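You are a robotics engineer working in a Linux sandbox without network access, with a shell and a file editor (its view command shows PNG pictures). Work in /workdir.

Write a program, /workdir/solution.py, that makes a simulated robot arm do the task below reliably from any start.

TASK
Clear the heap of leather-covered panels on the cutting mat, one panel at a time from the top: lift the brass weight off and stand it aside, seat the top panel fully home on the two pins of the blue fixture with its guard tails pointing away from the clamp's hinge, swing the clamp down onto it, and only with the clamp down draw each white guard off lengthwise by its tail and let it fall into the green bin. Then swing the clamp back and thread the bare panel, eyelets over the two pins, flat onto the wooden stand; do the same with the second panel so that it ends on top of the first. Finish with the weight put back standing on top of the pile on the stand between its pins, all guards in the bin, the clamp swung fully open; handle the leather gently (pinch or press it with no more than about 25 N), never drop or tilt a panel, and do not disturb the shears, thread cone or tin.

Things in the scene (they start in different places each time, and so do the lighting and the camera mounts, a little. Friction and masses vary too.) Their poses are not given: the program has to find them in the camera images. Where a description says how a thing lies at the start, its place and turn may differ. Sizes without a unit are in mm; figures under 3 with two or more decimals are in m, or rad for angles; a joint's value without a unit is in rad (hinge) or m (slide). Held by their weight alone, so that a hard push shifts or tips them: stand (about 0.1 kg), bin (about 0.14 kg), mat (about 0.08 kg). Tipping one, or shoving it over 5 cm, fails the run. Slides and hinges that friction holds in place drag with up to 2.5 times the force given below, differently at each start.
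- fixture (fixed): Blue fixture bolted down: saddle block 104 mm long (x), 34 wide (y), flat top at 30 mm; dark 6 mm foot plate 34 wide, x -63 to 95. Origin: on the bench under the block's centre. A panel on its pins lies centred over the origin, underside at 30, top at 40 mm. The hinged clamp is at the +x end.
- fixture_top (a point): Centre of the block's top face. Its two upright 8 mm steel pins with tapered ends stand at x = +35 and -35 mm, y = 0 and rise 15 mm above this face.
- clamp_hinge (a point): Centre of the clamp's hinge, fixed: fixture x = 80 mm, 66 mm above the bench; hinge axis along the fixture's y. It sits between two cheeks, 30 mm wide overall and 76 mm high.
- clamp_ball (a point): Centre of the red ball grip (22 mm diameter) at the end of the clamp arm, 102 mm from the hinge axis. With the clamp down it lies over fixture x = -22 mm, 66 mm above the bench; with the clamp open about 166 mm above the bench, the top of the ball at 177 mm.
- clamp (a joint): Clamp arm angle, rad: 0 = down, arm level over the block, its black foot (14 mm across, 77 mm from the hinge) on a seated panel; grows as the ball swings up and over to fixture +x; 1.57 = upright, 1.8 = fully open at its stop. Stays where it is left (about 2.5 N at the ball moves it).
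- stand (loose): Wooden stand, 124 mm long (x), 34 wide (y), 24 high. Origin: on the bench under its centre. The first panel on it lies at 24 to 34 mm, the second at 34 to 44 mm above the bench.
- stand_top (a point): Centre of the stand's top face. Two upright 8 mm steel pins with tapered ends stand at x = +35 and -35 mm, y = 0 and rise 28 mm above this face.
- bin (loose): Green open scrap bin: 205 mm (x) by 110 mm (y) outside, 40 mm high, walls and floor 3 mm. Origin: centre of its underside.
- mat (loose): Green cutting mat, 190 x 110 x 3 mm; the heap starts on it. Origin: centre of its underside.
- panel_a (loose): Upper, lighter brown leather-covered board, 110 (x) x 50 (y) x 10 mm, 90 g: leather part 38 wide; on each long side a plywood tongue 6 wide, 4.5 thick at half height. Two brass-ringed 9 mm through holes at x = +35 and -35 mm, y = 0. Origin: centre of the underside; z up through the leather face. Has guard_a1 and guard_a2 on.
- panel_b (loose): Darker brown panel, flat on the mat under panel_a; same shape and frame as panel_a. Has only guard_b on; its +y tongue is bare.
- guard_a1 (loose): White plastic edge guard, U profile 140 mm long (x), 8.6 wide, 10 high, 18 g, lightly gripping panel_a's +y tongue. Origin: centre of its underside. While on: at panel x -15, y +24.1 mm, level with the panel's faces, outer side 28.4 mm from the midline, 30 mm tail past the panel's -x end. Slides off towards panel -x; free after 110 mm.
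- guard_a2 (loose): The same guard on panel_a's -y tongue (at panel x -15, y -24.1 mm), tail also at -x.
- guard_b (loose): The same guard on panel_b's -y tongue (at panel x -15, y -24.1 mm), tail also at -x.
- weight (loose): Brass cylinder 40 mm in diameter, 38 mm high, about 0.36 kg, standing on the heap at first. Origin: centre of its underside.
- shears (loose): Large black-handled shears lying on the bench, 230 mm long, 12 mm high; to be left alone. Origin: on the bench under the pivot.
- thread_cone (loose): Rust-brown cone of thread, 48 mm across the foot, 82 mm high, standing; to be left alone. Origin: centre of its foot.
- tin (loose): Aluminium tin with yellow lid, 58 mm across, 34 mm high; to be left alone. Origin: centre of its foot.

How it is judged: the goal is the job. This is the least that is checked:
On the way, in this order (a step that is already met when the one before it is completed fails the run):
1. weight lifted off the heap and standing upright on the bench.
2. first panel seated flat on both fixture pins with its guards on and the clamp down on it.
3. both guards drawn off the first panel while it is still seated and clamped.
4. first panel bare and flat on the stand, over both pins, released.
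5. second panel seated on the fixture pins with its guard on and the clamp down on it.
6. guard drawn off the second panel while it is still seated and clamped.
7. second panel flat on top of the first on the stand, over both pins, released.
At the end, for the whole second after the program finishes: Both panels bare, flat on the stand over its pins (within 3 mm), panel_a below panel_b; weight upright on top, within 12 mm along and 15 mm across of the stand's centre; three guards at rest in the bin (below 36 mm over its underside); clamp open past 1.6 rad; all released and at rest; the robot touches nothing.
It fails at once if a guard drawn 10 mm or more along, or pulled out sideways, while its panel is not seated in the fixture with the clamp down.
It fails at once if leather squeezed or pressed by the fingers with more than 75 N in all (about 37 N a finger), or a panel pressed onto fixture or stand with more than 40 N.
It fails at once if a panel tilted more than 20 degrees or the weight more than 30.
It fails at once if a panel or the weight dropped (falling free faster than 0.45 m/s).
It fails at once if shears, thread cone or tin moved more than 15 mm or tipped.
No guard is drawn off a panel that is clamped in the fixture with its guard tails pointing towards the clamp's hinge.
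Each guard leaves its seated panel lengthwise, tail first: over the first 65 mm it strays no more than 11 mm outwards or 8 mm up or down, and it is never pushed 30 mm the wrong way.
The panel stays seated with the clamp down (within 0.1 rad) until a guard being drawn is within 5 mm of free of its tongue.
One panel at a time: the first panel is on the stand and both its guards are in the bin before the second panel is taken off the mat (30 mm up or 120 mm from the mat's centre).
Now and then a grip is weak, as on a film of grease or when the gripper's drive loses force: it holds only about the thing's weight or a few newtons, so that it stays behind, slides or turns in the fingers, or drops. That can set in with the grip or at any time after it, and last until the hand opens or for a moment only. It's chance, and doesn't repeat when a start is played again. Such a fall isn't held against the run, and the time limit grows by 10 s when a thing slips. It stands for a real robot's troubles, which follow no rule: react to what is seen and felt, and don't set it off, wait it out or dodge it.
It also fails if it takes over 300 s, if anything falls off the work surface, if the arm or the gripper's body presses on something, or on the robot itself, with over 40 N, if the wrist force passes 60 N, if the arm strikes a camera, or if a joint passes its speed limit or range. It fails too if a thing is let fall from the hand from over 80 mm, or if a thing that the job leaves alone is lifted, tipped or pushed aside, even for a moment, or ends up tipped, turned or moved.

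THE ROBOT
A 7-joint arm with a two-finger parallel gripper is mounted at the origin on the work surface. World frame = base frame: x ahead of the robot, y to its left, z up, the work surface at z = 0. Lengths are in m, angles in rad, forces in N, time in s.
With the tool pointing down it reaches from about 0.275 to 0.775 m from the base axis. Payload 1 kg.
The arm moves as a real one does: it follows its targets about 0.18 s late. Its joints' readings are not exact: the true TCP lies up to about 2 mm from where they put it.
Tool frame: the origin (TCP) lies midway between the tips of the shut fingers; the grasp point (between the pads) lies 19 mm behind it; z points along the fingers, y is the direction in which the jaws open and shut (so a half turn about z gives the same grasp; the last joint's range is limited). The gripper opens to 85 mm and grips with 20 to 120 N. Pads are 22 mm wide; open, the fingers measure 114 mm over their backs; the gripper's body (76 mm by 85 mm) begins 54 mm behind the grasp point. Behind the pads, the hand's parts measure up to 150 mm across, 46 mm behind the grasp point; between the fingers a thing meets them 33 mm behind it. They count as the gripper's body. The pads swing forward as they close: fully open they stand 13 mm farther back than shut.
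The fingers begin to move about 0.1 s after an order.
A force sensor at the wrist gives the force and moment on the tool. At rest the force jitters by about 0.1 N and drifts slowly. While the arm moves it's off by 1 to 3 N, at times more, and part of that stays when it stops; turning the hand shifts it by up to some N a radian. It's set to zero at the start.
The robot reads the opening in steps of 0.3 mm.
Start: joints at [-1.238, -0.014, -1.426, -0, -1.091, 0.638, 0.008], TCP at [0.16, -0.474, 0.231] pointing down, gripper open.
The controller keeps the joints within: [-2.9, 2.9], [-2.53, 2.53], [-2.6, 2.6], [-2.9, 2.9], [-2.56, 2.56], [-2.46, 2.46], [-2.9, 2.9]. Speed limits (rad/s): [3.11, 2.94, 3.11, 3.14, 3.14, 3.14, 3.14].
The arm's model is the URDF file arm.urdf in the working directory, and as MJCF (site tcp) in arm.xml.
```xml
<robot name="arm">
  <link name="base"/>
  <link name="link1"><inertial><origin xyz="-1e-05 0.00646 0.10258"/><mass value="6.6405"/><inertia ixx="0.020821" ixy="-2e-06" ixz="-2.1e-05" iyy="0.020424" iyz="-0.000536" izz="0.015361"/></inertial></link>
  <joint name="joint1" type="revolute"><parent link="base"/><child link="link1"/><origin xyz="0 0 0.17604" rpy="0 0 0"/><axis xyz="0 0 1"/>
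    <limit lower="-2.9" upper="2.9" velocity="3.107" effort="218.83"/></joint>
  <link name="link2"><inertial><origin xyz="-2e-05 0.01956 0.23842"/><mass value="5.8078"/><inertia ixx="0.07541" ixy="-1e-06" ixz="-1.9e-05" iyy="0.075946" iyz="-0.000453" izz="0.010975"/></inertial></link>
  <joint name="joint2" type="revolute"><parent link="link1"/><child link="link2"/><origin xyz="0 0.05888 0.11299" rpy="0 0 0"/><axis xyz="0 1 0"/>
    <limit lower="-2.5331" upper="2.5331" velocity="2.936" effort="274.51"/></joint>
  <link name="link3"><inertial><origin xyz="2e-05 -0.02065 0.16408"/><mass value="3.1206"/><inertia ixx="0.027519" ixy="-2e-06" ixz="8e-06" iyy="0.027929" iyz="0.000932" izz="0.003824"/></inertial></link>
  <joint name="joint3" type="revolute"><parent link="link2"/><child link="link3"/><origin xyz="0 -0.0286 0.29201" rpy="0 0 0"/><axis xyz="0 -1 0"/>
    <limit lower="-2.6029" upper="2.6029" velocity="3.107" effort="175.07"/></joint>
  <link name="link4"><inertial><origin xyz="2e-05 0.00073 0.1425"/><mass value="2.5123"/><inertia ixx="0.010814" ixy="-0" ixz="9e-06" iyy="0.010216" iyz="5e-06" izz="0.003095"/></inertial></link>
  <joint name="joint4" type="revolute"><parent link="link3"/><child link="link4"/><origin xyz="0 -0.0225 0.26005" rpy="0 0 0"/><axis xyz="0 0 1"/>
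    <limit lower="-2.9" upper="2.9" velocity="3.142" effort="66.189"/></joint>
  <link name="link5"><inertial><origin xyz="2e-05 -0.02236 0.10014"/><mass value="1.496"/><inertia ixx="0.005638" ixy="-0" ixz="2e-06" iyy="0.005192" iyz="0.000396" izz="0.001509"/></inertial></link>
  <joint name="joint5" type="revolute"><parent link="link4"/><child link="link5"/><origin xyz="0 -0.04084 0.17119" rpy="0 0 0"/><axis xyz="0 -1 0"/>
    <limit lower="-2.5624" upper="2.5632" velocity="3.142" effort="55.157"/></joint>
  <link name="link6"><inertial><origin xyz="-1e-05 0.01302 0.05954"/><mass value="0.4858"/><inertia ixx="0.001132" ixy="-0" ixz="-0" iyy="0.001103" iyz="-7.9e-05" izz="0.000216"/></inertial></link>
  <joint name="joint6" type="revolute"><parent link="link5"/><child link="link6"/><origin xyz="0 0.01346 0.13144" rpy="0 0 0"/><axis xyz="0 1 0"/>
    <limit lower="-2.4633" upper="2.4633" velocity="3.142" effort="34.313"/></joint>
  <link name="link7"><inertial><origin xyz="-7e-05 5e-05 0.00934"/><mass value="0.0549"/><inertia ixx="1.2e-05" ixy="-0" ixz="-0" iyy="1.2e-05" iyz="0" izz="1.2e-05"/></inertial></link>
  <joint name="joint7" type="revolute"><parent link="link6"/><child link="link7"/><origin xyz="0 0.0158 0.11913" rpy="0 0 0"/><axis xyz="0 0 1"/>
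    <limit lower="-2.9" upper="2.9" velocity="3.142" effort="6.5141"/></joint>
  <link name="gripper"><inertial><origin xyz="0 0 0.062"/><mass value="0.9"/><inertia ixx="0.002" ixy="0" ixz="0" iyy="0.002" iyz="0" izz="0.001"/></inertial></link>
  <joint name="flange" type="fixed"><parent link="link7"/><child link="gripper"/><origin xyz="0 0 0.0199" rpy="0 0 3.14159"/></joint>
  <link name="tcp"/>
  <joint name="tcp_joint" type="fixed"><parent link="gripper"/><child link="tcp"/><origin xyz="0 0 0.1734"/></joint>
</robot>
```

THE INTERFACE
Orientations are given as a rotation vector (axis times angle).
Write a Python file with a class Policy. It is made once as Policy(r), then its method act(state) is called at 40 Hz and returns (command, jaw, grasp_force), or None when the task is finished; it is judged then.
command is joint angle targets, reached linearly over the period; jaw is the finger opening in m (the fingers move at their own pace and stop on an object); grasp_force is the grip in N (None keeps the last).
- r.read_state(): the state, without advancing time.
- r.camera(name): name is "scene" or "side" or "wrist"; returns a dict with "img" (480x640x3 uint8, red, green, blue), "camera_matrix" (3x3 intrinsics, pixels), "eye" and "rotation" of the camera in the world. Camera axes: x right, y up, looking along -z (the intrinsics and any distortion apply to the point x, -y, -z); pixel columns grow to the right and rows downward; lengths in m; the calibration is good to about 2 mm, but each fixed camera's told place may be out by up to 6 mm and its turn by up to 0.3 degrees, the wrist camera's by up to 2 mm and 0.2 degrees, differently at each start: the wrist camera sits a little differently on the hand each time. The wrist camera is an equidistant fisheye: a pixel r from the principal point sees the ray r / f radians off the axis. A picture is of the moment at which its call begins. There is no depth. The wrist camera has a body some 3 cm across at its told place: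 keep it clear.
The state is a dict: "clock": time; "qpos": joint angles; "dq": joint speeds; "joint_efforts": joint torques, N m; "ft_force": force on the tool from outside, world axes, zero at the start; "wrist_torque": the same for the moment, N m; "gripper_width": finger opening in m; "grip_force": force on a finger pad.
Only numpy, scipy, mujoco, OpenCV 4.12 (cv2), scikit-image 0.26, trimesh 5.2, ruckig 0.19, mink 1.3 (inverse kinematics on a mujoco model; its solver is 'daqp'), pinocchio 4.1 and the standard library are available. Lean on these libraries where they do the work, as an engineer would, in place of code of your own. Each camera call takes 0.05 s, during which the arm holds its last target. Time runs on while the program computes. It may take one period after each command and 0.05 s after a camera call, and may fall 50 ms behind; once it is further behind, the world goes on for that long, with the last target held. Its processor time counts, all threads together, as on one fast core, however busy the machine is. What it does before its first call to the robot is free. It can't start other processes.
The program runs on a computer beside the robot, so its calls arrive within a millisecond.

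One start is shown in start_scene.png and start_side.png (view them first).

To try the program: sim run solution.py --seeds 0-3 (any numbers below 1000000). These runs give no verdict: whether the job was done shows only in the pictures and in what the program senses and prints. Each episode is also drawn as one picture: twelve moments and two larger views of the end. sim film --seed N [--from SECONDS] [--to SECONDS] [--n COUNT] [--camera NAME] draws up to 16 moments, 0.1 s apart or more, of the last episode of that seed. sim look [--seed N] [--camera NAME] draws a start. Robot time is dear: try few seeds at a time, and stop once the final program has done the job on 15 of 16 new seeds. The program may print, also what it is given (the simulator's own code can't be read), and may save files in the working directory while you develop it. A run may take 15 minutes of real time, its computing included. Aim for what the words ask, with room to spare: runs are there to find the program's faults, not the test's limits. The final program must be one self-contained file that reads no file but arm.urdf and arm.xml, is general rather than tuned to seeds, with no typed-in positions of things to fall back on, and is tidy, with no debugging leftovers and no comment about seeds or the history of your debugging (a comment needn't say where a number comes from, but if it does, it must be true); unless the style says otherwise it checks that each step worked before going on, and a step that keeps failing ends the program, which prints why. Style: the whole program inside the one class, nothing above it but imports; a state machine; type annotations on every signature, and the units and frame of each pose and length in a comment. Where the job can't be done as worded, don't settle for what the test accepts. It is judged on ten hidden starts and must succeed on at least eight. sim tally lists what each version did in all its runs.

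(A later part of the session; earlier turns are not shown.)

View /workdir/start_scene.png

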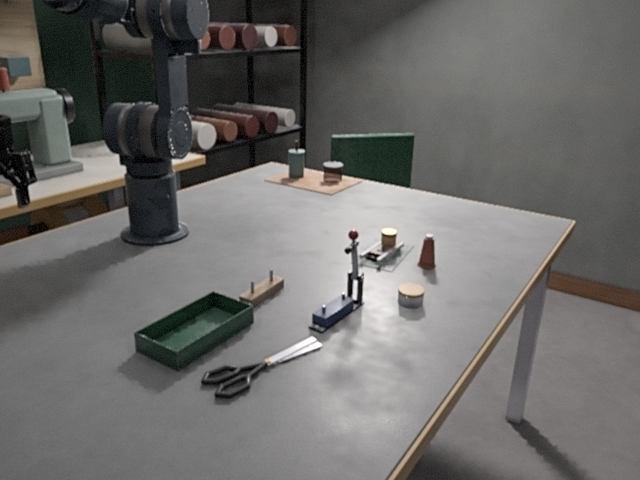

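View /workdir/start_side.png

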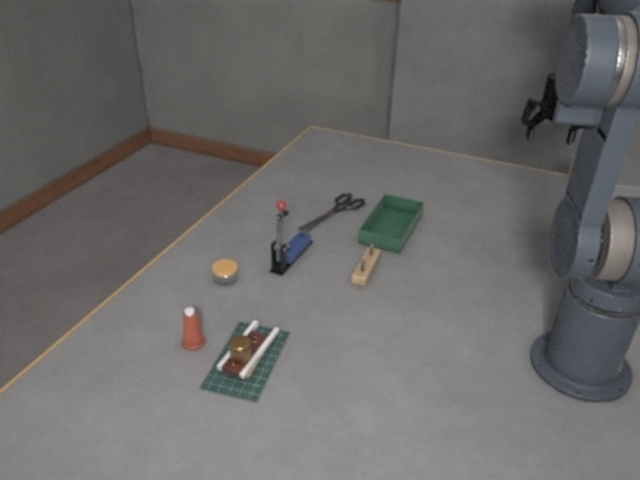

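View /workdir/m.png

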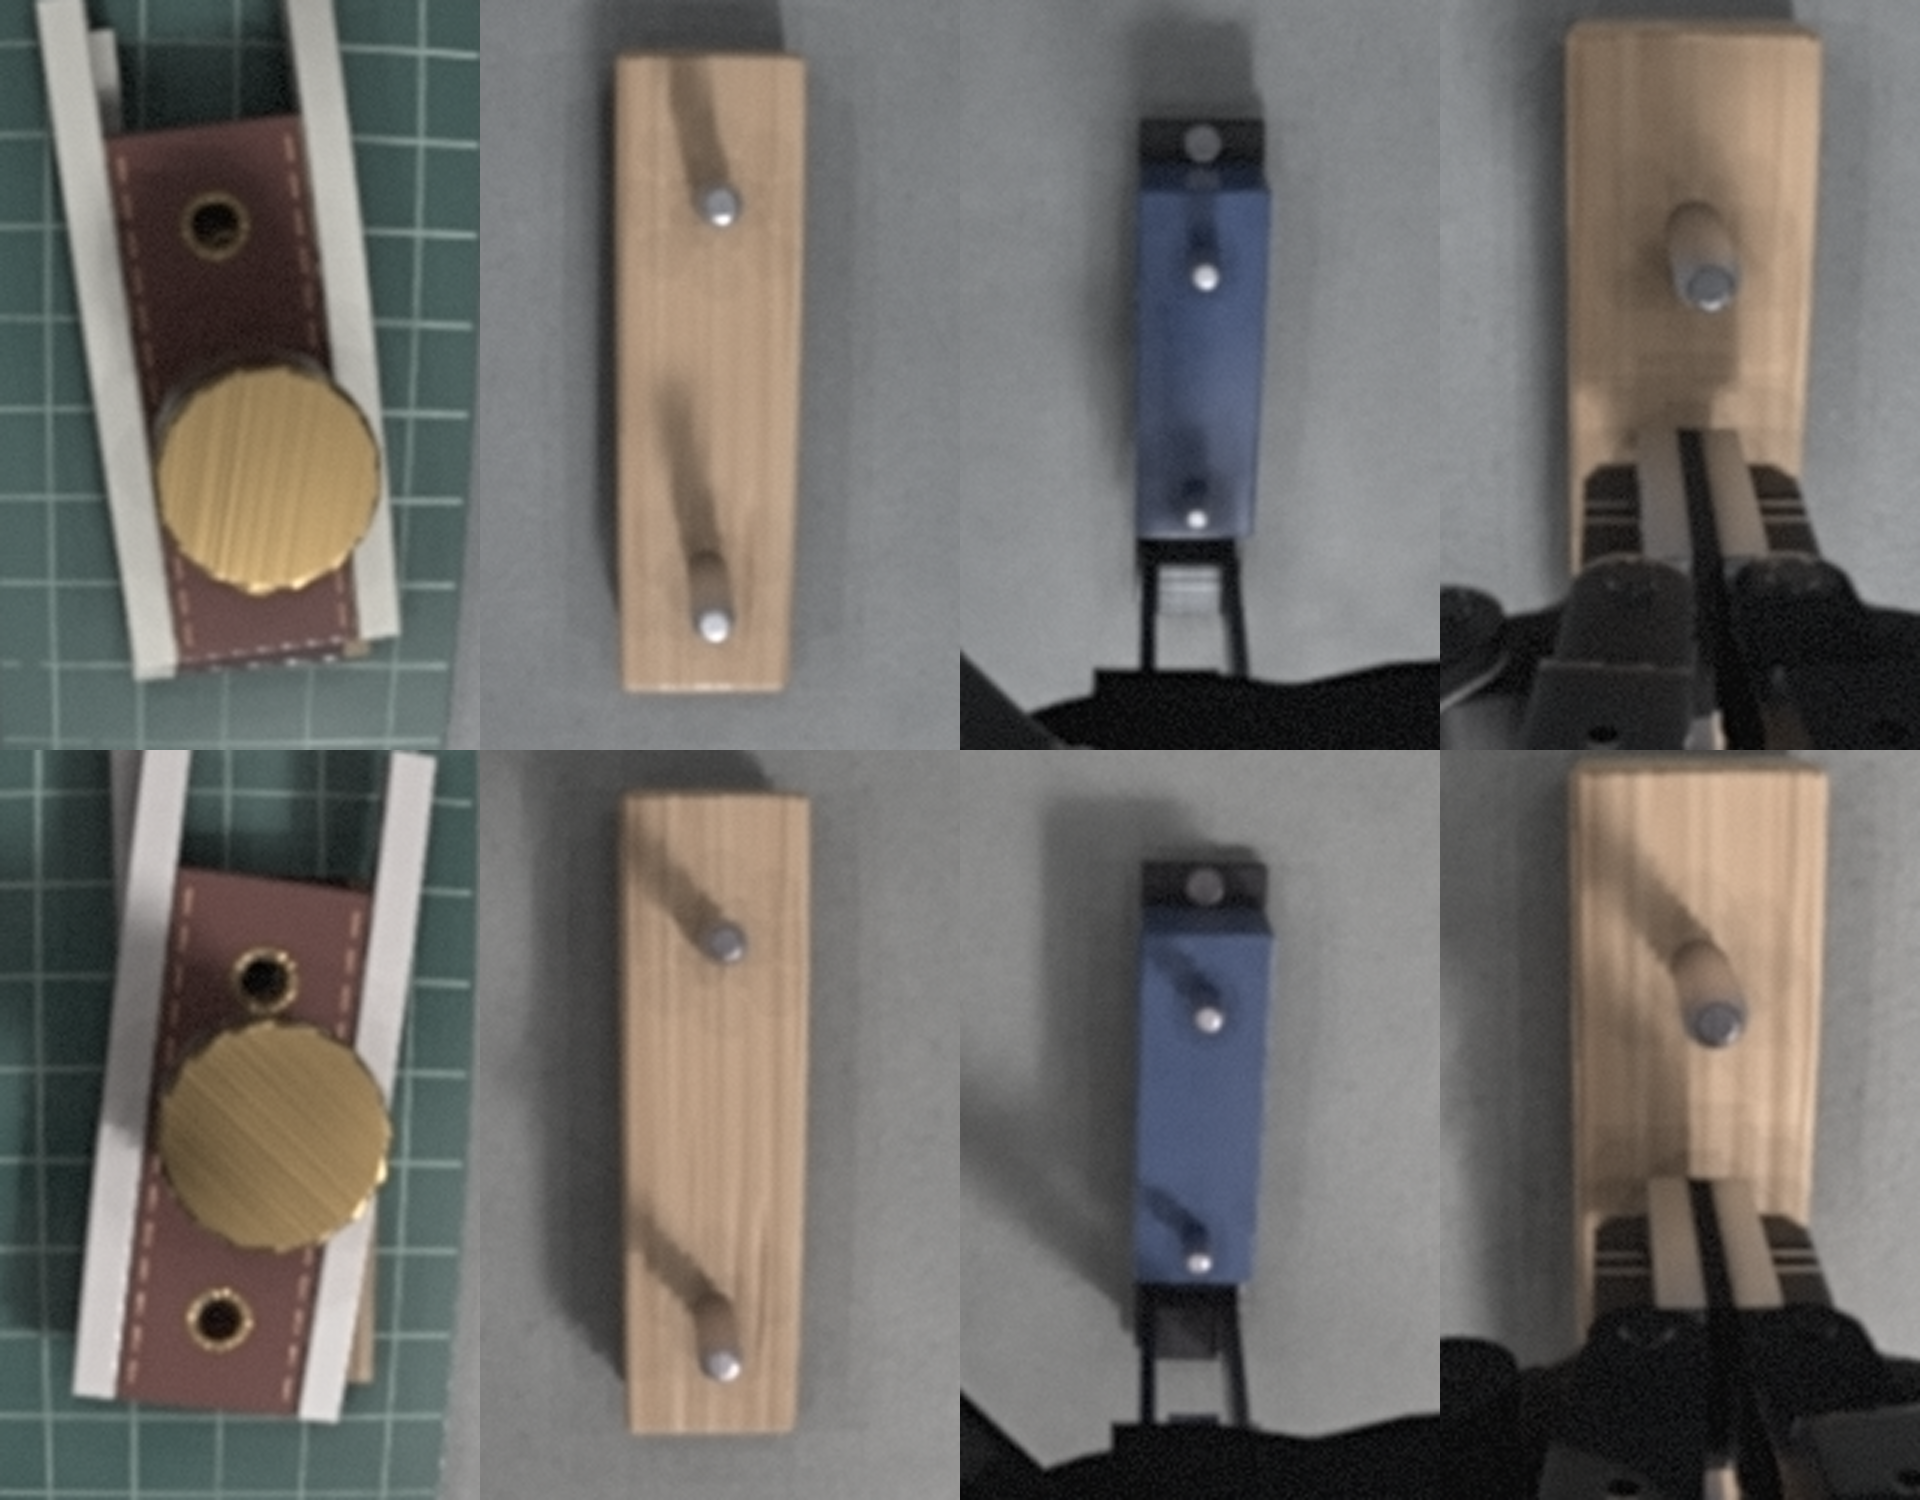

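```bash
cd /workdir; cat > dev/vis.py <<'E'
import numpy as np, cv2, pickle, glob, time, itertools
from scipy.spatial.transform import Rotation as R
from scipy.optimize import least_squares
from scipy.ndimage import gaussian_filter1d
def pose(x,y,z,yaw=0,pitch=0,roll=0):
    T=np.eye(4); T[:3,:3]=R.from_euler('ZYX',[yaw,pitch,roll]).as_matrix(); T[:3,3]=x,y,z; return T
def coords(T): return np.r_[T[:3,3],R.from_matrix(T[:3,:3]).as_euler('ZYX')]
def view(l):
    img=l['img'].astype('f4'); s=img[:280:6,::6].reshape(-1,3); g=s[np.ptp(s,axis=1)<.15*s.max(1)]
    img*=120/np.median(g,axis=0)
    C=np.eye(4); C[:3,:3]=R.from_rotvec(l['rotation']).as_matrix()*[1,-1,-1]; C[:3,3]=l['eye']
    return dict(img=img,K=l['camera_matrix'],C=C)
def proj(v,P):
    p=(P-v['C'][:3,3])@v['C'][:3,:3]; rho=np.hypot(p[...,0],p[...,1])+1e-12; K=v['K']
    return p[...,:2]*(np.arctan2(rho,p[...,2])/rho)[...,None]*K[0,0]+K[:2,2]
def tr(T,P): return P@T[:3,:3].T+T[:3,3]
def hue(I,a,b): return (I[...,a]-I[...,b])/(I[...,a]+I[...,b]+20)
F=[lambda I:hue(I,2,0),lambda I:hue(I,0,2),lambda I:hue(I,1,2),lambda I:hue(I,0,1),lambda I:hue(I,1,0)]
def line(a,b,out,f,n):
    a,b=np.array(a,float),np.array(b,float); P=np.linspace(a,b,n+2)[1:-1]
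    return np.hstack([P,np.tile(np.r_[(b-a)/np.linalg.norm(b-a),out,f],(n,1))])
def box(eye,hx,hy,z0,z1,f,bev=.0008):
    E=[]
    for ax,s in itertools.product((0,1),(-1,1)):
        h=(hx,hy); n=np.eye(3)[ax]*s; t=np.eye(3)[1-ax]*(h[1-ax]-.002); seen=eye@n>h[ax]
        c=n*h[ax]+[0,0,z0+bev if seen else z1-bev]
        E.append(line(c-t,c+t,n,f,24))
    return np.vstack(E)
def fit(v,edges,T,sig,reaches=(12,6,3,2)):
    T0=T; d=np.zeros(6)
    for reach in reaches:
        E=edges(np.linalg.solve(T,v['C'])[:3,3]); uv=proj(v,tr(T,E[:,:3])); t=proj(v,tr(T,E[:,:3]+1e-4*E[:,3:6]))-uv; t/=np.linalg.norm(t,axis=1)[:,None]
        n=t[:,::-1]*[1,-1]; n*=np.sign(((proj(v,tr(T,E[:,:3]+1e-4*E[:,6:9]))-uv)*n).sum(1))[:,None]
        s=np.arange(-reach-3,reach+3.01,.25)
        G=(uv[:,None]+s[None,:,None]*n[:,None])
        I=np.mean([cv2.remap(v['img'],(G+k*t[:,None]).astype('f4'),None,cv2.INTER_LINEAR) for k in(-1.5,0,1.5)],0)
        prof=np.stack([f(I) for f in F])[E[:,9].astype(int),np.arange(len(E))]
        g=-gaussian_filter1d(prof,3,axis=1,order=1)*4; g[:,np.abs(s)>reach]=0
        k=g.argmax(1); st=g.max(1)
        m=np.linalg.norm(gaussian_filter1d(I,2,axis=1,order=1),axis=2); m[np.abs(s[None]-s[k][:,None])>1.5]=0
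        k=m.argmax(1); ok=st>.015; tgt=uv+s[k][:,None]*n
        def res(d): return np.r_[((proj(v,tr(T0@pose(*d),E[ok,:3]))-tgt[ok])*n[ok]).sum(1),d/sig*.5]
        r=least_squares(res,d,loss='cauchy',f_scale=reach/4,x_scale=np.minimum(sig,[.001]*3+[.02]*3),max_nfev=12); d=r.x; T=T0@pose(*d)
    e=r.fun[:-6]
    return T,(np.abs(e)<1).sum()/len(E),np.sqrt(np.mean(np.minimum(e**2,1)))
if __name__=='__main__':
    out=[]
    for f in sorted(glob.glob('data/p2*')):
        log,_=pickle.load(open(f,'rb')); print(f); row=[]
        for name,hx,z0,z1,ft,offs in(('stand',.062,0,.024,1,(.03,-.03)),('fix',.052,.006,.03,0,(.03,-.07))):
            L=[l for l in log if l['name']==name]; x=L[0]['x']; T=pose(*x[:2],0,x[3]+np.pi)@pose(-.03,0,0)
            for l in L:
                v=view(l); t0=time.time(); T1,sc,rms=fit(v,lambda e:box(e,hx,.017,z0,z1,ft),T,np.array([.02,.02,1e-5,.3,1e-5,1e-5]),(20,12,6))
                T1,sc,rms=fit(v,lambda e:box(e,hx,.017,z0,z1,ft),T1,np.array([.02,.02,.005,.3,1e-5,1e-5]),(4,2,2))
                c=coords(T1); print(name,(c[:3]*1e3).round(2),np.degrees(c[3]).round(2),round(sc,2),round(rms,2),round(time.time()-t0,3))
                u0=proj(v,tr(T1,np.array([0,0,z1]))).astype(int)-[60,125]
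                im=cv2.resize(l['img'][u0[1]:u0[1]+250,u0[0]:u0[0]+120,::-1],None,fx=4,fy=4,interpolation=cv2.INTER_CUBIC)
                a=np.linspace(0,6.28,12); P=np.vstack([box(np.linalg.solve(T1,v['C'])[:3,3],hx,.017,z0,z1,0)[:,:3]]+[np.c_[s*.035+.0025*np.cos(a),.0025*np.sin(a),a*0+(.052 if name=='stand' else .045)] for s in(-1,1)])
                for u in (proj(v,tr(T1,P))-u0+.5)*4-.5: cv2.circle(im,tuple(np.round(u).astype(int)),1,(0,255,0),-1)
                row.append(im)
        out.append(np.hstack(row))
    cv2.imwrite('m.png',np.vstack(out[1:3]))
E
python dev/vis.py
```

View /workdir/m.png

```text
data/p2_641_59.pkl
stand [503.75   7.46   0.51] 87.98 0.94 0.34 0.073
stand [502.59   7.56   0.65] 87.97 1.0 0.25 0.049
fix [641.76  56.66   5.15] 96.89 0.85 0.52 0.059
fix [641.94  55.29   6.16] 97.34 0.67 0.6 0.076
data/p2_648_40.pkl
stand [506.02  33.65   1.25] 87.25 0.99 0.3 0.066
stand [507.11  34.57   1.82] 87.17 1.0 0.34 0.061
fix [648.27  35.64   3.66] 87.62 0.84 0.56 0.06
fix [647.3   34.78   5.26] 86.61 0.65 0.68 0.074
data/p2_657_-37.pkl
stand [ 4.9488e+02 -3.0498e+02 -9.0000e-02] 96.2 0.86 0.49 0.062
stand [ 493.99 -304.45    0.75] 95.93 0.82 0.51 0.058
fix [657.64 -39.94   3.5 ] 84.08 0.75 0.54 0.071
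fix [657.26 -40.14   2.47] 84.13 0.67 0.62 0.085
data/p2_671_110.pkl
stand [ 4.8501e+02  7.1580e+01 -4.0000e-01] 82.3 0.97 0.33 0.055
stand [ 4.8669e+02  7.5610e+01 -2.4000e-01] 82.31 0.96 0.41 0.056
fix [674.8  111.06   3.78] 85.38 0.99 0.37 0.057
fix [675.01 110.94   2.71] 85.17 0.76 0.59 0.058
```

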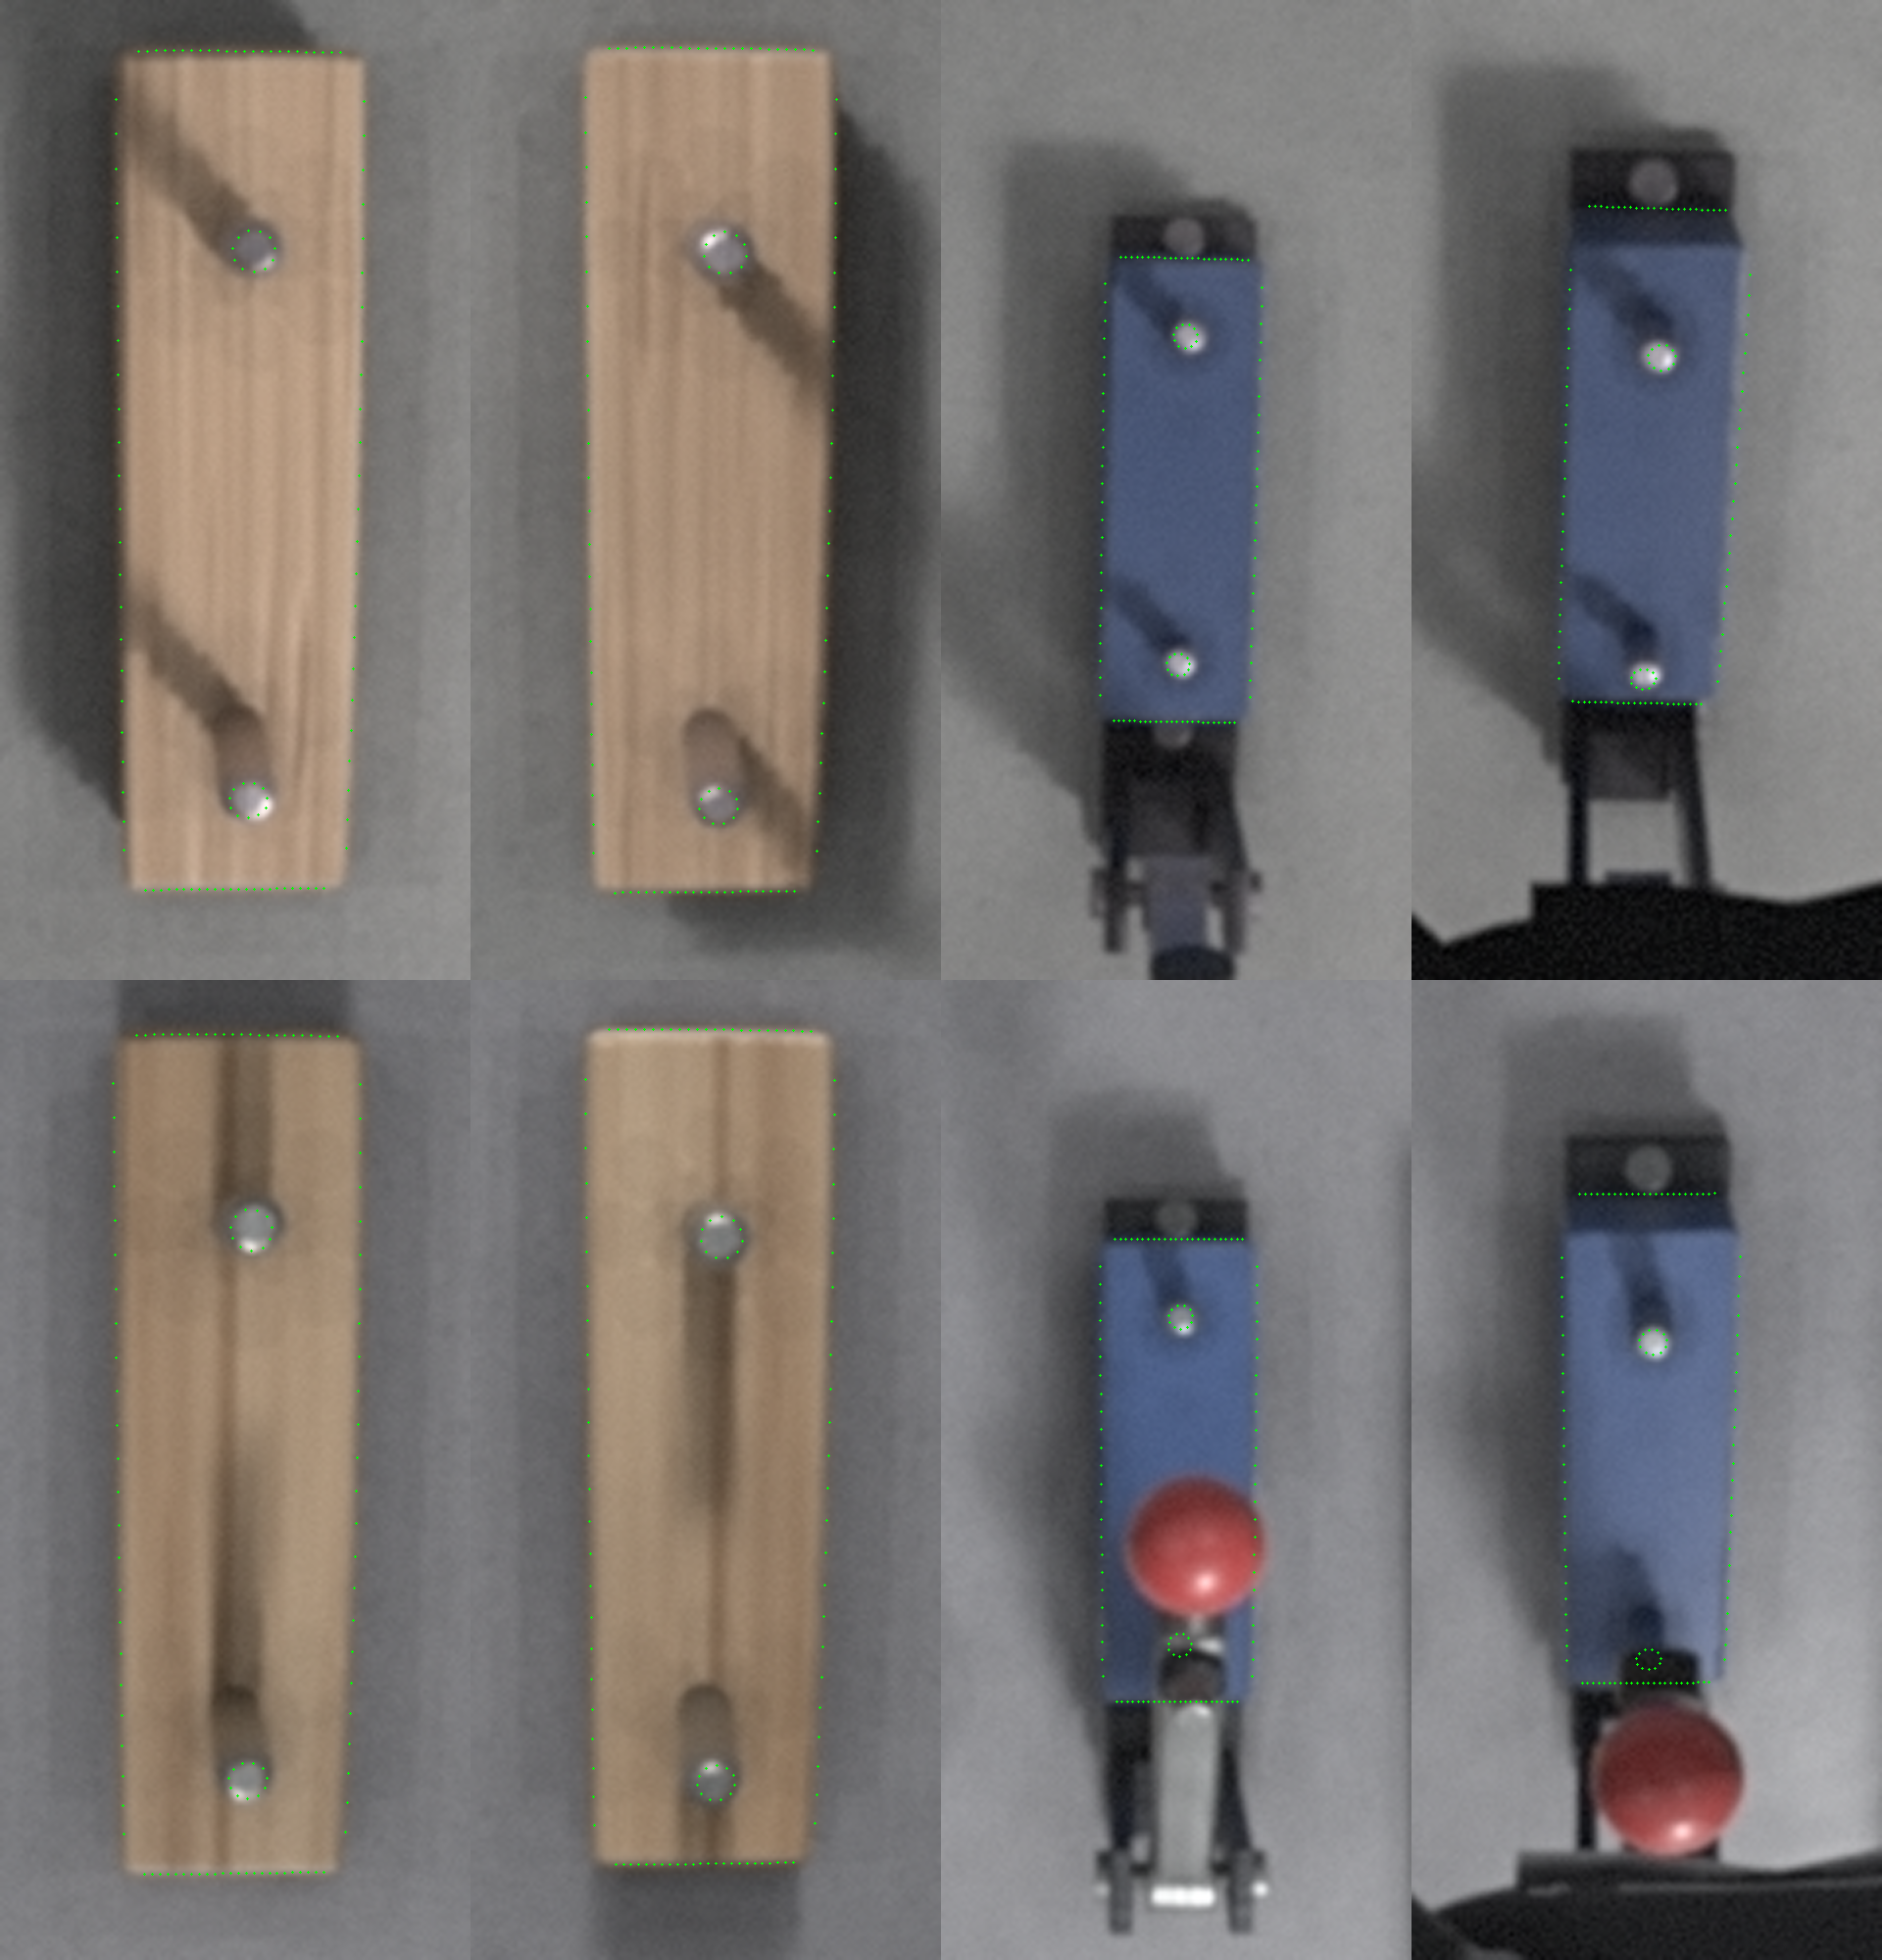

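```bash
cd /workdir; cat > solution.py <<'E'
from __future__ import annotations

import itertools
from collections import Counter, deque
from enum import Enum, auto
from typing import Any, Callable, Generator, NamedTuple, Sequence

import cv2
import mink
import mujoco
import numpy as np
import ruckig
from scipy import ndimage
from scipy.optimize import least_squares
from scipy.spatial.transform import Rotation
from skimage.feature import peak_local_max


class Policy:
    """Takes the panels off the heap, strips their guards in the fixture and piles them on the stand.

    A state machine. Each state looks first and hands over to the next only when it sees its own
    work done; otherwise it acts and is entered again, which is also how it recovers from a slip.

    Units: m, rad, N and s throughout; px where pictures are indexed.
    A pose is a 4x4 matrix, in the world frame unless said otherwise; things have the frames of the
    task description. Coords are a pose as (x, y, z, yaw, pitch, roll), Euler angles ZYX.
    Hand frame: origin between the shut fingertips, z up the fingers, y along the jaws' travel,
    x away from the wrist camera. Holding a panel, it is parallel to the panel's frame.
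    """

    Steps = Generator[np.ndarray, None, Any]  # yields joint targets, rad, one per period

    class State(Enum):
        SURVEY = auto()
        CALIBRATE = auto()
        OPEN_CLAMP = auto()
        MEASURE_FIXTURE = auto()
        WEIGHT_ASIDE = auto()
        PANEL_TO_FIXTURE = auto()
        CLOSE_CLAMP = auto()
        DRAW_GUARD = auto()
        GUARD_TO_BIN = auto()
        PANEL_TO_STAND = auto()
        WEIGHT_ON_PILE = auto()
        DONE = auto()

    class Setback(Exception):
        """A step went wrong; its state is entered again."""

    class View(NamedTuple):
        image: np.ndarray  # RGB, scaled so that the bench is BENCH_GREY
        intrinsics: np.ndarray  # 3x3, px
        camera: np.ndarray  # pose; x right, y down, z along the line of sight
        hand: np.ndarray  # pose of the hand when the picture was taken

    # Robot
    PERIOD = 0.025  # s
    LEAD = 0.07  # s by which targets are sent early, against the arm's lag
    TRAVEL, CAREFUL, CREEP = 0.40, 0.08, 0.012  # m/s
    TURN_RADIUS = 0.22  # m of travel that one rad of turning is timed as
    WRIST_RANGE = 2.8  # rad either way that the last joint may use
    REACH = (0.29, 0.76)  # m from the base axis
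    BUMP = 18.0  # N of unexpected force that stop a move
    YIELD_RATE, YIELD_BAND = 0.0003, 1.5  # m/s per N of side load, beyond this many N
    OPEN = 0.085  # m, widest jaw opening
    GENTLE, FIRM = 22.0, 40.0  # N of grip: on panels and the ball; on the weight and guards
    CAMERA_BACK = 0.072  # m, wrist camera along hand -x
    FINGER_ROW = 295  # px; the open fingers are below this row of the wrist picture
    # Boxes as (low corner, high corner), m, hand frame
    HAND_BOXES = (((-0.02, -0.06, 0.0), (0.02, 0.06, 0.06)),
                  ((-0.043, -0.076, 0.05), (0.043, 0.076, 0.4)),
                  ((-0.09, -0.03, 0.12), (-0.04, 0.03, 0.4)))
    PANEL_BOX = ((-0.085, -0.03, -0.005), (0.06, 0.03, 0.01))
    GUARD_BOX = ((-0.015, -0.006, -0.005), (0.15, 0.006, 0.015))
    WEIGHT_BOX = ((-0.02, -0.02, -0.015), (0.02, 0.02, 0.03))
    # Heights above the bench, m
    CARRY = 0.068  # underside of a load; clears the bin and the stand's pins
    HOVER = 0.10  # empty fingertips; clears everything but the clamp
    OVER_CLAMP = 0.20  # fingertips; clears the open clamp
    SURVEY_HEIGHT = 0.26  # fingertips

    # Things; lengths in m, each in its own thing's frame
    FIXTURE_HALF, FIXTURE_TOP, FIXTURE_PIN_TOP = (0.052, 0.017), 0.030, 0.045
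    STAND_HALF, STAND_TOP, STAND_PIN_TOP = (0.062, 0.017), 0.024, 0.052
    BIN_HALF, BIN_TOP = (0.1025, 0.055), 0.040
    MAT_HALF, MAT_TOP = (0.095, 0.055), 0.003
    PIN_X, PIN_TIP_RADIUS, EYELET_RADIUS = 0.035, 0.0028, 0.006
    PANEL_HALF_LENGTH, PANEL_THICKNESS, LEATHER_Y, TONGUE_Y = 0.055, 0.010, 0.019, 0.025
    GUARD_LENGTH, GUARD_WIDTH, GUARD_Y, TAIL_X = 0.140, 0.0086, 0.0241, -0.085
    WEIGHT_RADIUS, WEIGHT_HEIGHT = 0.020, 0.038
    CONE_HEIGHT = 0.082
    HINGE, CLAMP_ARM, BALL_RADIUS = (0.080, 0.0, 0.066), 0.102, 0.011  # fixture frame
    CLAMP_STOP = 1.8  # rad
    GUARDS_AT_START = ((1, -1), (-1,))  # per panel, top first: signs of the y sides with a guard

    # Vision
    BENCH_GREY = 120.0
    MAP_CELL = 0.004  # m, side of a cell of the bench map
    BLUE, WARM, BRASS, RED, GREEN, DARK, BRIGHT = range(7)  # indices into _tints

    MAX_ENTRIES = 7  # times one state may be entered for one panel or guard

    def __init__(self, r: Any) -> None:
        self.robot = r
        model = mujoco.MjModel.from_xml_path("arm.xml")
        self.commanded, self.measured = mink.Configuration(model), mink.Configuration(model)
        self.reach_task = mink.FrameTask("tcp", "site", position_cost=1.0, orientation_cost=0.5)
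        self.posture_task = mink.PostureTask(model, cost=[0, 1e-3, 1e-3, 1e-3, 1e-3, 1e-3, 0])
        self.joint_limits = [mink.ConfigurationLimit(model, min_distance_from_limits=0.04)]
        self.hand_in_tcp = np.diag([-1.0, 1.0, -1.0, 1.0])  # pose, TCP frame
        self.camera_shift = np.zeros(3)  # m, hand frame: true less told place of the wrist camera

        self.sensed: dict[str, Any] = {}
        self.forces: deque[np.ndarray] = deque(maxlen=6)  # N, world frame, latest readings
        self.target = np.zeros(6)  # coords of the hand, as commanded
        self.jaw, self.grip = self.OPEN, self.GENTLE  # m, N
        self.held_width: float | None = None  # m; None while the hand is empty

        # Poses as last seen; the survey fills them in
        self.fixture = self.stand = self.bin = self.heap = self.cone = np.eye(4)
        self.weight = self.weight_spot = self.panel = self.guard = self.pile = np.eye(4)
        self.map_points = np.zeros((0, 0, 3))  # m, world frame, centres of the map's cells
        self.clearance = np.zeros((0, 0))  # m from each cell to the nearest thing on the bench
        self.clamp_angle: float | None = None  # rad
        self.fixture_measured = False
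        self.panels_done = 0
        self.guards_on = list(self.GUARDS_AT_START[0])  # of the panel in work
        self.guards_binned = 0
        self.white_in_bin = 0.0  # m^2 of guard showing in the bin
        self.steps = self._machine()

    def act(self, state: dict[str, Any]) -> tuple[np.ndarray, float, float] | None:
        self.sensed = state
        self.forces.append(np.array(state["ft_force"]))
        joints = next(self.steps, None)
        return None if joints is None else (joints, self.jaw, self.grip)

    # ------------------------------------------------------------------ state machine

    def _machine(self) -> Steps:
        """Runs the states until the job is done or one of them keeps failing."""
        S = self.State
        handlers = {
            S.SURVEY: self._survey, S.CALIBRATE: self._calibrate, S.OPEN_CLAMP: self._open_clamp,
            S.MEASURE_FIXTURE: self._measure_fixture, S.WEIGHT_ASIDE: self._weight_aside,
            S.PANEL_TO_FIXTURE: self._panel_to_fixture, S.CLOSE_CLAMP: self._close_clamp,
            S.DRAW_GUARD: self._draw_guard, S.GUARD_TO_BIN: self._guard_to_bin,
            S.PANEL_TO_STAND: self._panel_to_stand, S.WEIGHT_ON_PILE: self._weight_on_pile,
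        }
        self.commanded.update(np.array(self.sensed["qpos"]))
        self.posture_task.set_target_from_configuration(self.commanded)
        self.target = self._within_wrist_range(self._coords(self._hand()))
        state, entries, reason = S.SURVEY, Counter(), "its result was never seen"
        while state is not S.DONE:
            step = (state, self.panels_done, self.guards_binned)
            entries[step] += 1
            if entries[step] > self.MAX_ENTRIES:
                print(f"Giving up: {state.name} keeps failing: {reason}.")
                return
            try:
                state = yield from handlers[state]()
                reason = "its result was never seen"
            except self.Setback as setback:
                reason = str(setback)
                print(f"{self.sensed['clock']:.1f} s, {state.name}: {reason}.")
                yield from self._back_off()
        print(f"Job done after {self.sensed['clock']:.0f} s.")

    def _survey(self) -> Steps:
        """Sweeps the wrist camera over the bench within reach and finds everything roughly."""
        middle = float(np.mean(self.REACH))  # m from the base axis
        views = []
        for bearing in (-0.55, -0.08, 0.38, 0.85):  # rad, world frame
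            x, y = middle * np.cos(bearing), middle * np.sin(bearing)
            yield from self._move([self._pose(x, y, self.SURVEY_HEIGHT, np.pi / 2 + bearing / 3)])
            views.append((yield from self._look(settle=0.15)))
        self._read_map(views)
        return self.State.CALIBRATE

    def _calibrate(self) -> Steps:
        """Finds the wrist camera's true place and the fingertips' true height, using the stand.

        The camera's sideways error changes sign when the hand is turned half round.
        """
        seen = []
        for turn in (np.pi, 0.0):
            yield from self._go(self.stand @ self._pose(yaw=turn) @ self._pose(0.03, 0, 0.095))
            view = yield from self._look()
            seen.append(self._fit_stand(view, height_sigma=0.005))
        error = (seen[1][:3, 3] - seen[0][:3, 3]) / 2  # m, world frame
        error[2] = (seen[1][2, 3] + seen[0][2, 3]) / 2
        self.camera_shift -= view.hand[:3, :3].T @ error
        self.stand = self._pose(*-error) @ seen[1]

        self.jaw = 0.0
        yield from self._move([self.stand @ self._pose(z=0.07), self.stand @ self._pose(z=0.03)], 0.1)
        if not (yield from self._touch_down(self.STAND_TOP - 0.006)):
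            raise self.Setback("the stand was not felt where it was seen")
        excess = self._hand()[2, 3] - self.STAND_TOP  # m by which the fingertips read too high
        self.hand_in_tcp = self.hand_in_tcp @ self._pose(z=-excess)
        self.target[2] -= excess
        yield from self._rise(0.07)
        self.jaw = self.OPEN
        return self.State.OPEN_CLAMP

    def _open_clamp(self) -> Steps:
        yield from self._see_clamp()
        if self.clamp_angle < self.CLAMP_STOP - 0.08:
            yield from self._swing_clamp(self.CLAMP_STOP)
            return self.State.OPEN_CLAMP
        return self.State.PANEL_TO_STAND if self.fixture_measured else self.State.MEASURE_FIXTURE

    def _measure_fixture(self) -> Steps:
        """Measures the pins from where the hand will be when it brings a panel."""
        self.jaw = self.OPEN
        yield from self._go(self.fixture @ self._pose(-0.005, 0, 0.07))
        self.fixture = self._fit_fixture((yield from self._look()), pins=True)
        self.fixture_measured = True
        return self.State.WEIGHT_ASIDE

    def _weight_aside(self) -> Steps:
        yield from self._see_weight()
        if self._distance(self.weight, self.weight_spot) < 0.02:
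            self.panel = self.heap @ self._pose(z=self.MAT_TOP + self.PANEL_THICKNESS)
            return self.State.PANEL_TO_FIXTURE
        yield from self._shift_weight(self.weight_spot)
        return self.State.WEIGHT_ASIDE

    def _panel_to_fixture(self) -> Steps:
        seat = self.fixture @ self._pose(z=self.FIXTURE_TOP)
        yield from self._see_panel()
        if self._is_home(self.panel, seat):
            return self.State.CLOSE_CLAMP
        yield from self._shift_panel(seat, self.FIXTURE_PIN_TOP - self.FIXTURE_TOP)
        return self.State.PANEL_TO_FIXTURE

    def _close_clamp(self) -> Steps:
        yield from self._see_clamp()
        if self.clamp_angle < 0.04:
            return self.State.DRAW_GUARD
        yield from self._swing_clamp(0.0)
        return self.State.CLOSE_CLAMP

    def _draw_guard(self) -> Steps:
        """Draws the next guard off by its tail, from wherever along the tongue it now is."""
        self.jaw = self.OPEN
        yield from self._go(self.panel @ self._pose(-0.05, 0, 0.07))
        view = yield from self._look()
        if not self.guards_on:
            if self._guarded_sides(view, self.panel):
                raise self.Setback("a guard is still on the panel")
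            return self.State.OPEN_CLAMP
        side = self.guards_on[0]
        tail_x = self._find_tail(view, side)  # m, panel frame
        if tail_x is None:
            return self.State.GUARD_TO_BIN

        grasp = self.panel @ self._pose(tail_x + 0.013, side * self.GUARD_Y, -0.004)
        yield from self._grasp(grasp, self.GUARD_WIDTH, self.FIRM)
        # Far enough to free the guard even if it slides by a pad's width in the fingers
        stroke = tail_x + self.GUARD_LENGTH + self.PANEL_HALF_LENGTH + 0.026  # m
        end = self._pose(*self.target) @ self._pose(-stroke)
        self.guard = end @ self._pose(0.057)
        yield from self._move([end], self.CAREFUL, soft=end[:3, 1:3].T, limit=30.0)
        return self.State.GUARD_TO_BIN

    def _guard_to_bin(self) -> Steps:
        if self.held_width is not None:
            yield from self._bin_guard(0.057)
        if not (yield from self._see_new_guard_in_bin()):
            yield from self._fetch_guard()
            return self.State.GUARD_TO_BIN
        self.guards_on.pop(0)
        self.guards_binned += 1
        return self.State.DRAW_GUARD

    def _panel_to_stand(self) -> Steps:
        if self._distance(self.panel, self.stand) > 0.03:
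            yield from self._see_pile()
        yield from self._see_panel()
        seat = self._nearer_end(self.pile, self._coords(self.panel)[3])
        if not self._is_home(self.panel, seat):
            yield from self._shift_panel(seat, self.STAND_PIN_TOP - seat[2, 3])
            return self.State.PANEL_TO_STAND
        self.pile = self.panel @ self._pose(z=self.PANEL_THICKNESS)
        self.panels_done += 1
        if self.panels_done == len(self.GUARDS_AT_START):
            return self.State.WEIGHT_ON_PILE
        self.guards_on = list(self.GUARDS_AT_START[self.panels_done])
        self.panel = self.heap @ self._pose(z=self.MAT_TOP)
        return self.State.PANEL_TO_FIXTURE

    def _weight_on_pile(self) -> Steps:
        yield from self._see_weight()
        if self._distance(self.weight, self.pile) < 0.006:
            return self.State.DONE
        yield from self._shift_weight(self.pile)
        return self.State.WEIGHT_ON_PILE

    # ------------------------------------------------------------------ handling

    def _swing_clamp(self, goal: float) -> Steps:
        """Takes the ball and leads it along its arc to the clamp angle goal, rad."""
        def hand_at(angle: float) -> np.ndarray:
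            return self.fixture @ self._pose(*self._ball(angle) - (0, 0, 0.011))

        start = self.clamp_angle
        yield from self._grasp(hand_at(start), 2 * self.BALL_RADIUS, self.GENTLE, spare=0.03)
        near = goal + np.sign(start - goal) * min(0.04, abs(start - goal))  # rad, short of the stop
        angles = start + (near - start) * self._timing(abs(near - start) * self.CLAMP_ARM, 0.1)
        path = np.tile(self.target, (len(angles), 1))
        path[:, :3] += [hand_at(a)[:3, 3] - hand_at(start)[:3, 3] for a in angles]
        rest = np.mean(self.forces, axis=0)  # N, world frame
        axes = [self.fixture[:3, :3] @ self._pose(pitch=a)[:3, :3] for a in angles]
        self.clamp_angle = None
        if not (yield from self._follow(path, np.array([a[:, :2].T for a in axes]), 25.0)):
            raise self.Setback("the clamp is stuck")
        past = goal + np.sign(goal - start) * 0.02  # rad
        push = self._pose(*hand_at(past)[:3, 3] - hand_at(near)[:3, 3]) @ self._pose(*self.target)
        yield from self._follow(self._path([push], self.CREEP), None, 11.0, rest)
        yield from self._release(0.03)
        self.clamp_angle = goal

    def _shift_weight(self, place: np.ndarray) -> Steps:
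        """Carries the weight from where it was last seen and stands it at the pose place."""
        hold = self._pose(z=0.014)  # pose of the hand, weight frame
        yield from self._grasp(self.weight @ hold, 2 * self.WEIGHT_RADIUS, self.FIRM, spare=0.02)
        yield from self._rise(self.weight[2, 3] + 0.03, self.CAREFUL)
        place = self._nearer_end(place, self.target[3])
        try:
            yield from self._go(place @ self._pose(z=0.026) @ hold, self.WEIGHT_BOX, self.CARRY + 0.016)
            yield from self._move([place @ self._pose(z=0.004) @ hold], 0.03, limit=5.0, expected=True)
            yield from self._touch_down(place[2, 3] + 0.009, 4.5)
        finally:
            self.weight = self._hand() @ np.linalg.inv(hold)
        yield from self._release(0.02)

    def _shift_panel(self, seat: np.ndarray, pin_height: float) -> Steps:
        """Carries the panel to the pose seat, threading it over pins that rise pin_height, m, there."""
        edge = {s: self.GUARD_Y + self.GUARD_WIDTH / 2 if s in self.guards_on else self.TONGUE_Y
                for s in (1, -1)}  # m from the panel's midline
        overhung = abs(self.panel[2, 3] - self.FIXTURE_TOP) < 0.003  # the fingers can reach below it
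        # Pose of the hand, panel frame: over the centre of mass, clear of what the panel lies on
        hold = self._pose(-0.0022 * len(self.guards_on), (edge[1] - edge[-1]) / 2, -0.001 if overhung else 0.0012)
        yield from self._grasp(self.panel @ hold, edge[1] + edge[-1], self.GENTLE)
        held = np.linalg.inv(hold)  # pose of the panel, hand frame
        try:
            lifted = self._pose(z=0.02) @ self._pose(*self.target)
            yield from self._move([lifted], 0.04, soft=np.eye(3)[:2])
            above = seat @ self._pose(z=pin_height + 0.008)
            yield from self._go(above @ hold, self.PANEL_BOX, self.CARRY)
            # Offsets, m, seat frame, tried in turn when the eyelets miss the pins
            for dx, dy in ((0, 0), (0, 0), (0.002, 0), (-0.002, 0), (0, 0.002), (0, -0.002)):
                held = self._held_panel((yield from self._look()), held)
                if (yield from self._thread(seat @ self._pose(dx, dy) @ np.linalg.inv(held), pin_height)):
                    break
            else:
                raise self.Setback("the panel does not go over the pins")
        finally:
            self.panel = self._hand() @ held
        yield from self._release()

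    def _thread(self, home: np.ndarray, pin_height: float) -> Steps:
        """Lowers the hand to the pose home over pins pin_height, m, high. False if it was stopped short."""
        above = self._pose(z=pin_height + 0.003) @ home
        yield from self._move([above], self.CAREFUL)
        yield from self._wait(0.25)
        yield from self._touch_down(home[2, 3] - 0.004, 6.0, soft=np.eye(3)[:2])
        if self._hand()[2, 3] - home[2, 3] < 0.002:
            return True
        print(f"{self.sensed['clock']:.1f} s: the panel caught on a pin.")
        yield from self._move([above], 0.04, soft=np.eye(3)[:2])
        return False

    def _bin_guard(self, middle: float) -> Steps:
        """Lets the held guard, whose middle is at hand x = middle, m, fall into a lane of the bin."""
        lane = (0.018, -0.018, 0.0)[self.guards_binned]  # m, bin frame y
        drop = self._nearer_end(self.bin @ self._pose(y=lane), self.target[3]) @ self._pose(-middle, 0, 0.018)
        try:
            yield from self._go(self._pose(z=0.04) @ drop, self.GUARD_BOX, self.CARRY - 0.005)
            yield from self._move([drop], 0.15, limit=6.0, expected=True)
        finally:
            self.guard = self._hand() @ self._pose(middle)
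        yield from self._release()

    def _fetch_guard(self) -> Steps:
        """Picks a fallen guard up where there is most room beside it and takes it to the bin."""
        self.guard[2, 3] = 0.0
        self.guard = yield from self._search(self._find_loose_guard, self.guard, 0.03, "the guard")
        options = np.linspace(-0.055, 0.055, 11)  # m, guard frame x
        room = [min(self._room(self.guard @ self._pose(x)), 0.035) - abs(x) / 20 for x in options]
        x = options[np.argmax(room)]
        yield from self._grasp(self.guard @ self._pose(x, 0, 0.0015), self.GUARD_WIDTH + 0.0007, self.FIRM)
        yield from self._bin_guard(-x)

    def _grasp(self, pose: np.ndarray, width: float, force: float, spare: float = 0.013) -> Steps:
        """Grips a thing width, m, wide with force, N, so that the fingertips end up at pose.

        The jaws come down spare, m, wider than the thing.
        """
        pose = pose @ self._pose(z=-self._tip_retreat(width))
        self.jaw, self.grip = width + spare, force
        yield from self._go(pose @ self._pose(z=0.045))
        yield from self._await_jaws()
        yield from self._move([pose], self.CAREFUL, limit=7.0)
        yield from self._wait(0.15)
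        self.jaw = 0.0
        yield from self._follow(np.tile(self.target, (24, 1)), pose[:3, 1:3].T, 30.0)
        found = self.sensed["gripper_width"]
        if abs(found - width) > 0.003:
            raise self.Setback(f"the jaws closed to {found * 1e3:.0f} mm, not {width * 1e3:.0f}")
        self.held_width = found

    def _release(self, spare: float = 0.013) -> Steps:
        """Opens the jaws by spare, m, and draws the hand up."""
        self.held_width = None
        self.jaw = min(self.sensed["gripper_width"] + spare, self.OPEN)
        yield from self._await_jaws()
        yield from self._rise(self.target[2] + 0.045, 0.25)

    def _back_off(self) -> Steps:
        """After a setback: sets down whatever is still held, and frees the hand."""
        try:
            yield from self._wait(0.3)
            if self.held_width is not None:
                yield from self._touch_down(0.0, 5.0, speed=0.02)
        except self.Setback:
            pass
        self.held_width = None
        self.jaw = min(self.sensed["gripper_width"] + 0.025, self.OPEN)
        yield from self._await_jaws()
        lifted = self._pose(z=0.045) @ self._pose(*self.target)
        yield from self._move([lifted], self.CAREFUL, expected=True)

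    def _tip_retreat(self, width: float) -> float:
        """How far, m, the fingertips stand back from shut at the opening width, m: they swing on links."""
        link, inset = 0.057, 0.0055  # m
        return float(np.sqrt(link ** 2 - inset ** 2) - np.sqrt(link ** 2 - (width / 2 - inset) ** 2))

    # ------------------------------------------------------------------ looking

    def _look(self, settle: float = 0.35) -> Steps:
        """Returns a View from the wrist camera after settle, s, at rest."""
        yield from self._wait(settle)
        yield from self._await_jaws()
        hand = self._hand()
        shot = self.robot.camera("wrist")
        image = shot["img"].astype(np.float32)
        sample = image[:self.FINGER_ROW:6, ::6].reshape(-1, 3)
        image *= self.BENCH_GREY / np.median(sample[np.ptp(sample, axis=1) < 0.15 * sample.max(axis=1)], axis=0)
        camera = np.eye(4)
        camera[:3, :3] = Rotation.from_rotvec(shot["rotation"]).as_matrix() * (1, -1, -1)
        camera[:3, 3] = shot["eye"] + hand[:3, :3] @ self.camera_shift
        return self.View(image, np.array(shot["camera_matrix"]), camera, hand)

    def _search(self, finder: Callable[[View, np.ndarray], np.ndarray | None], hint: np.ndarray,
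                ahead: float, name: str) -> Steps:
        """Returns the pose of a thing, seen from close above; looks at the pose hint, then around it.

        The hand stands ahead, m, along its x from the thing.
        """
        def vantage(thing: np.ndarray, rise: float) -> np.ndarray:
            x, y, z, yaw = self._coords(thing)[:4]
            spot = self._pose(x, y, max(z + 0.06, self.HOVER) + rise, yaw) @ self._pose(ahead)
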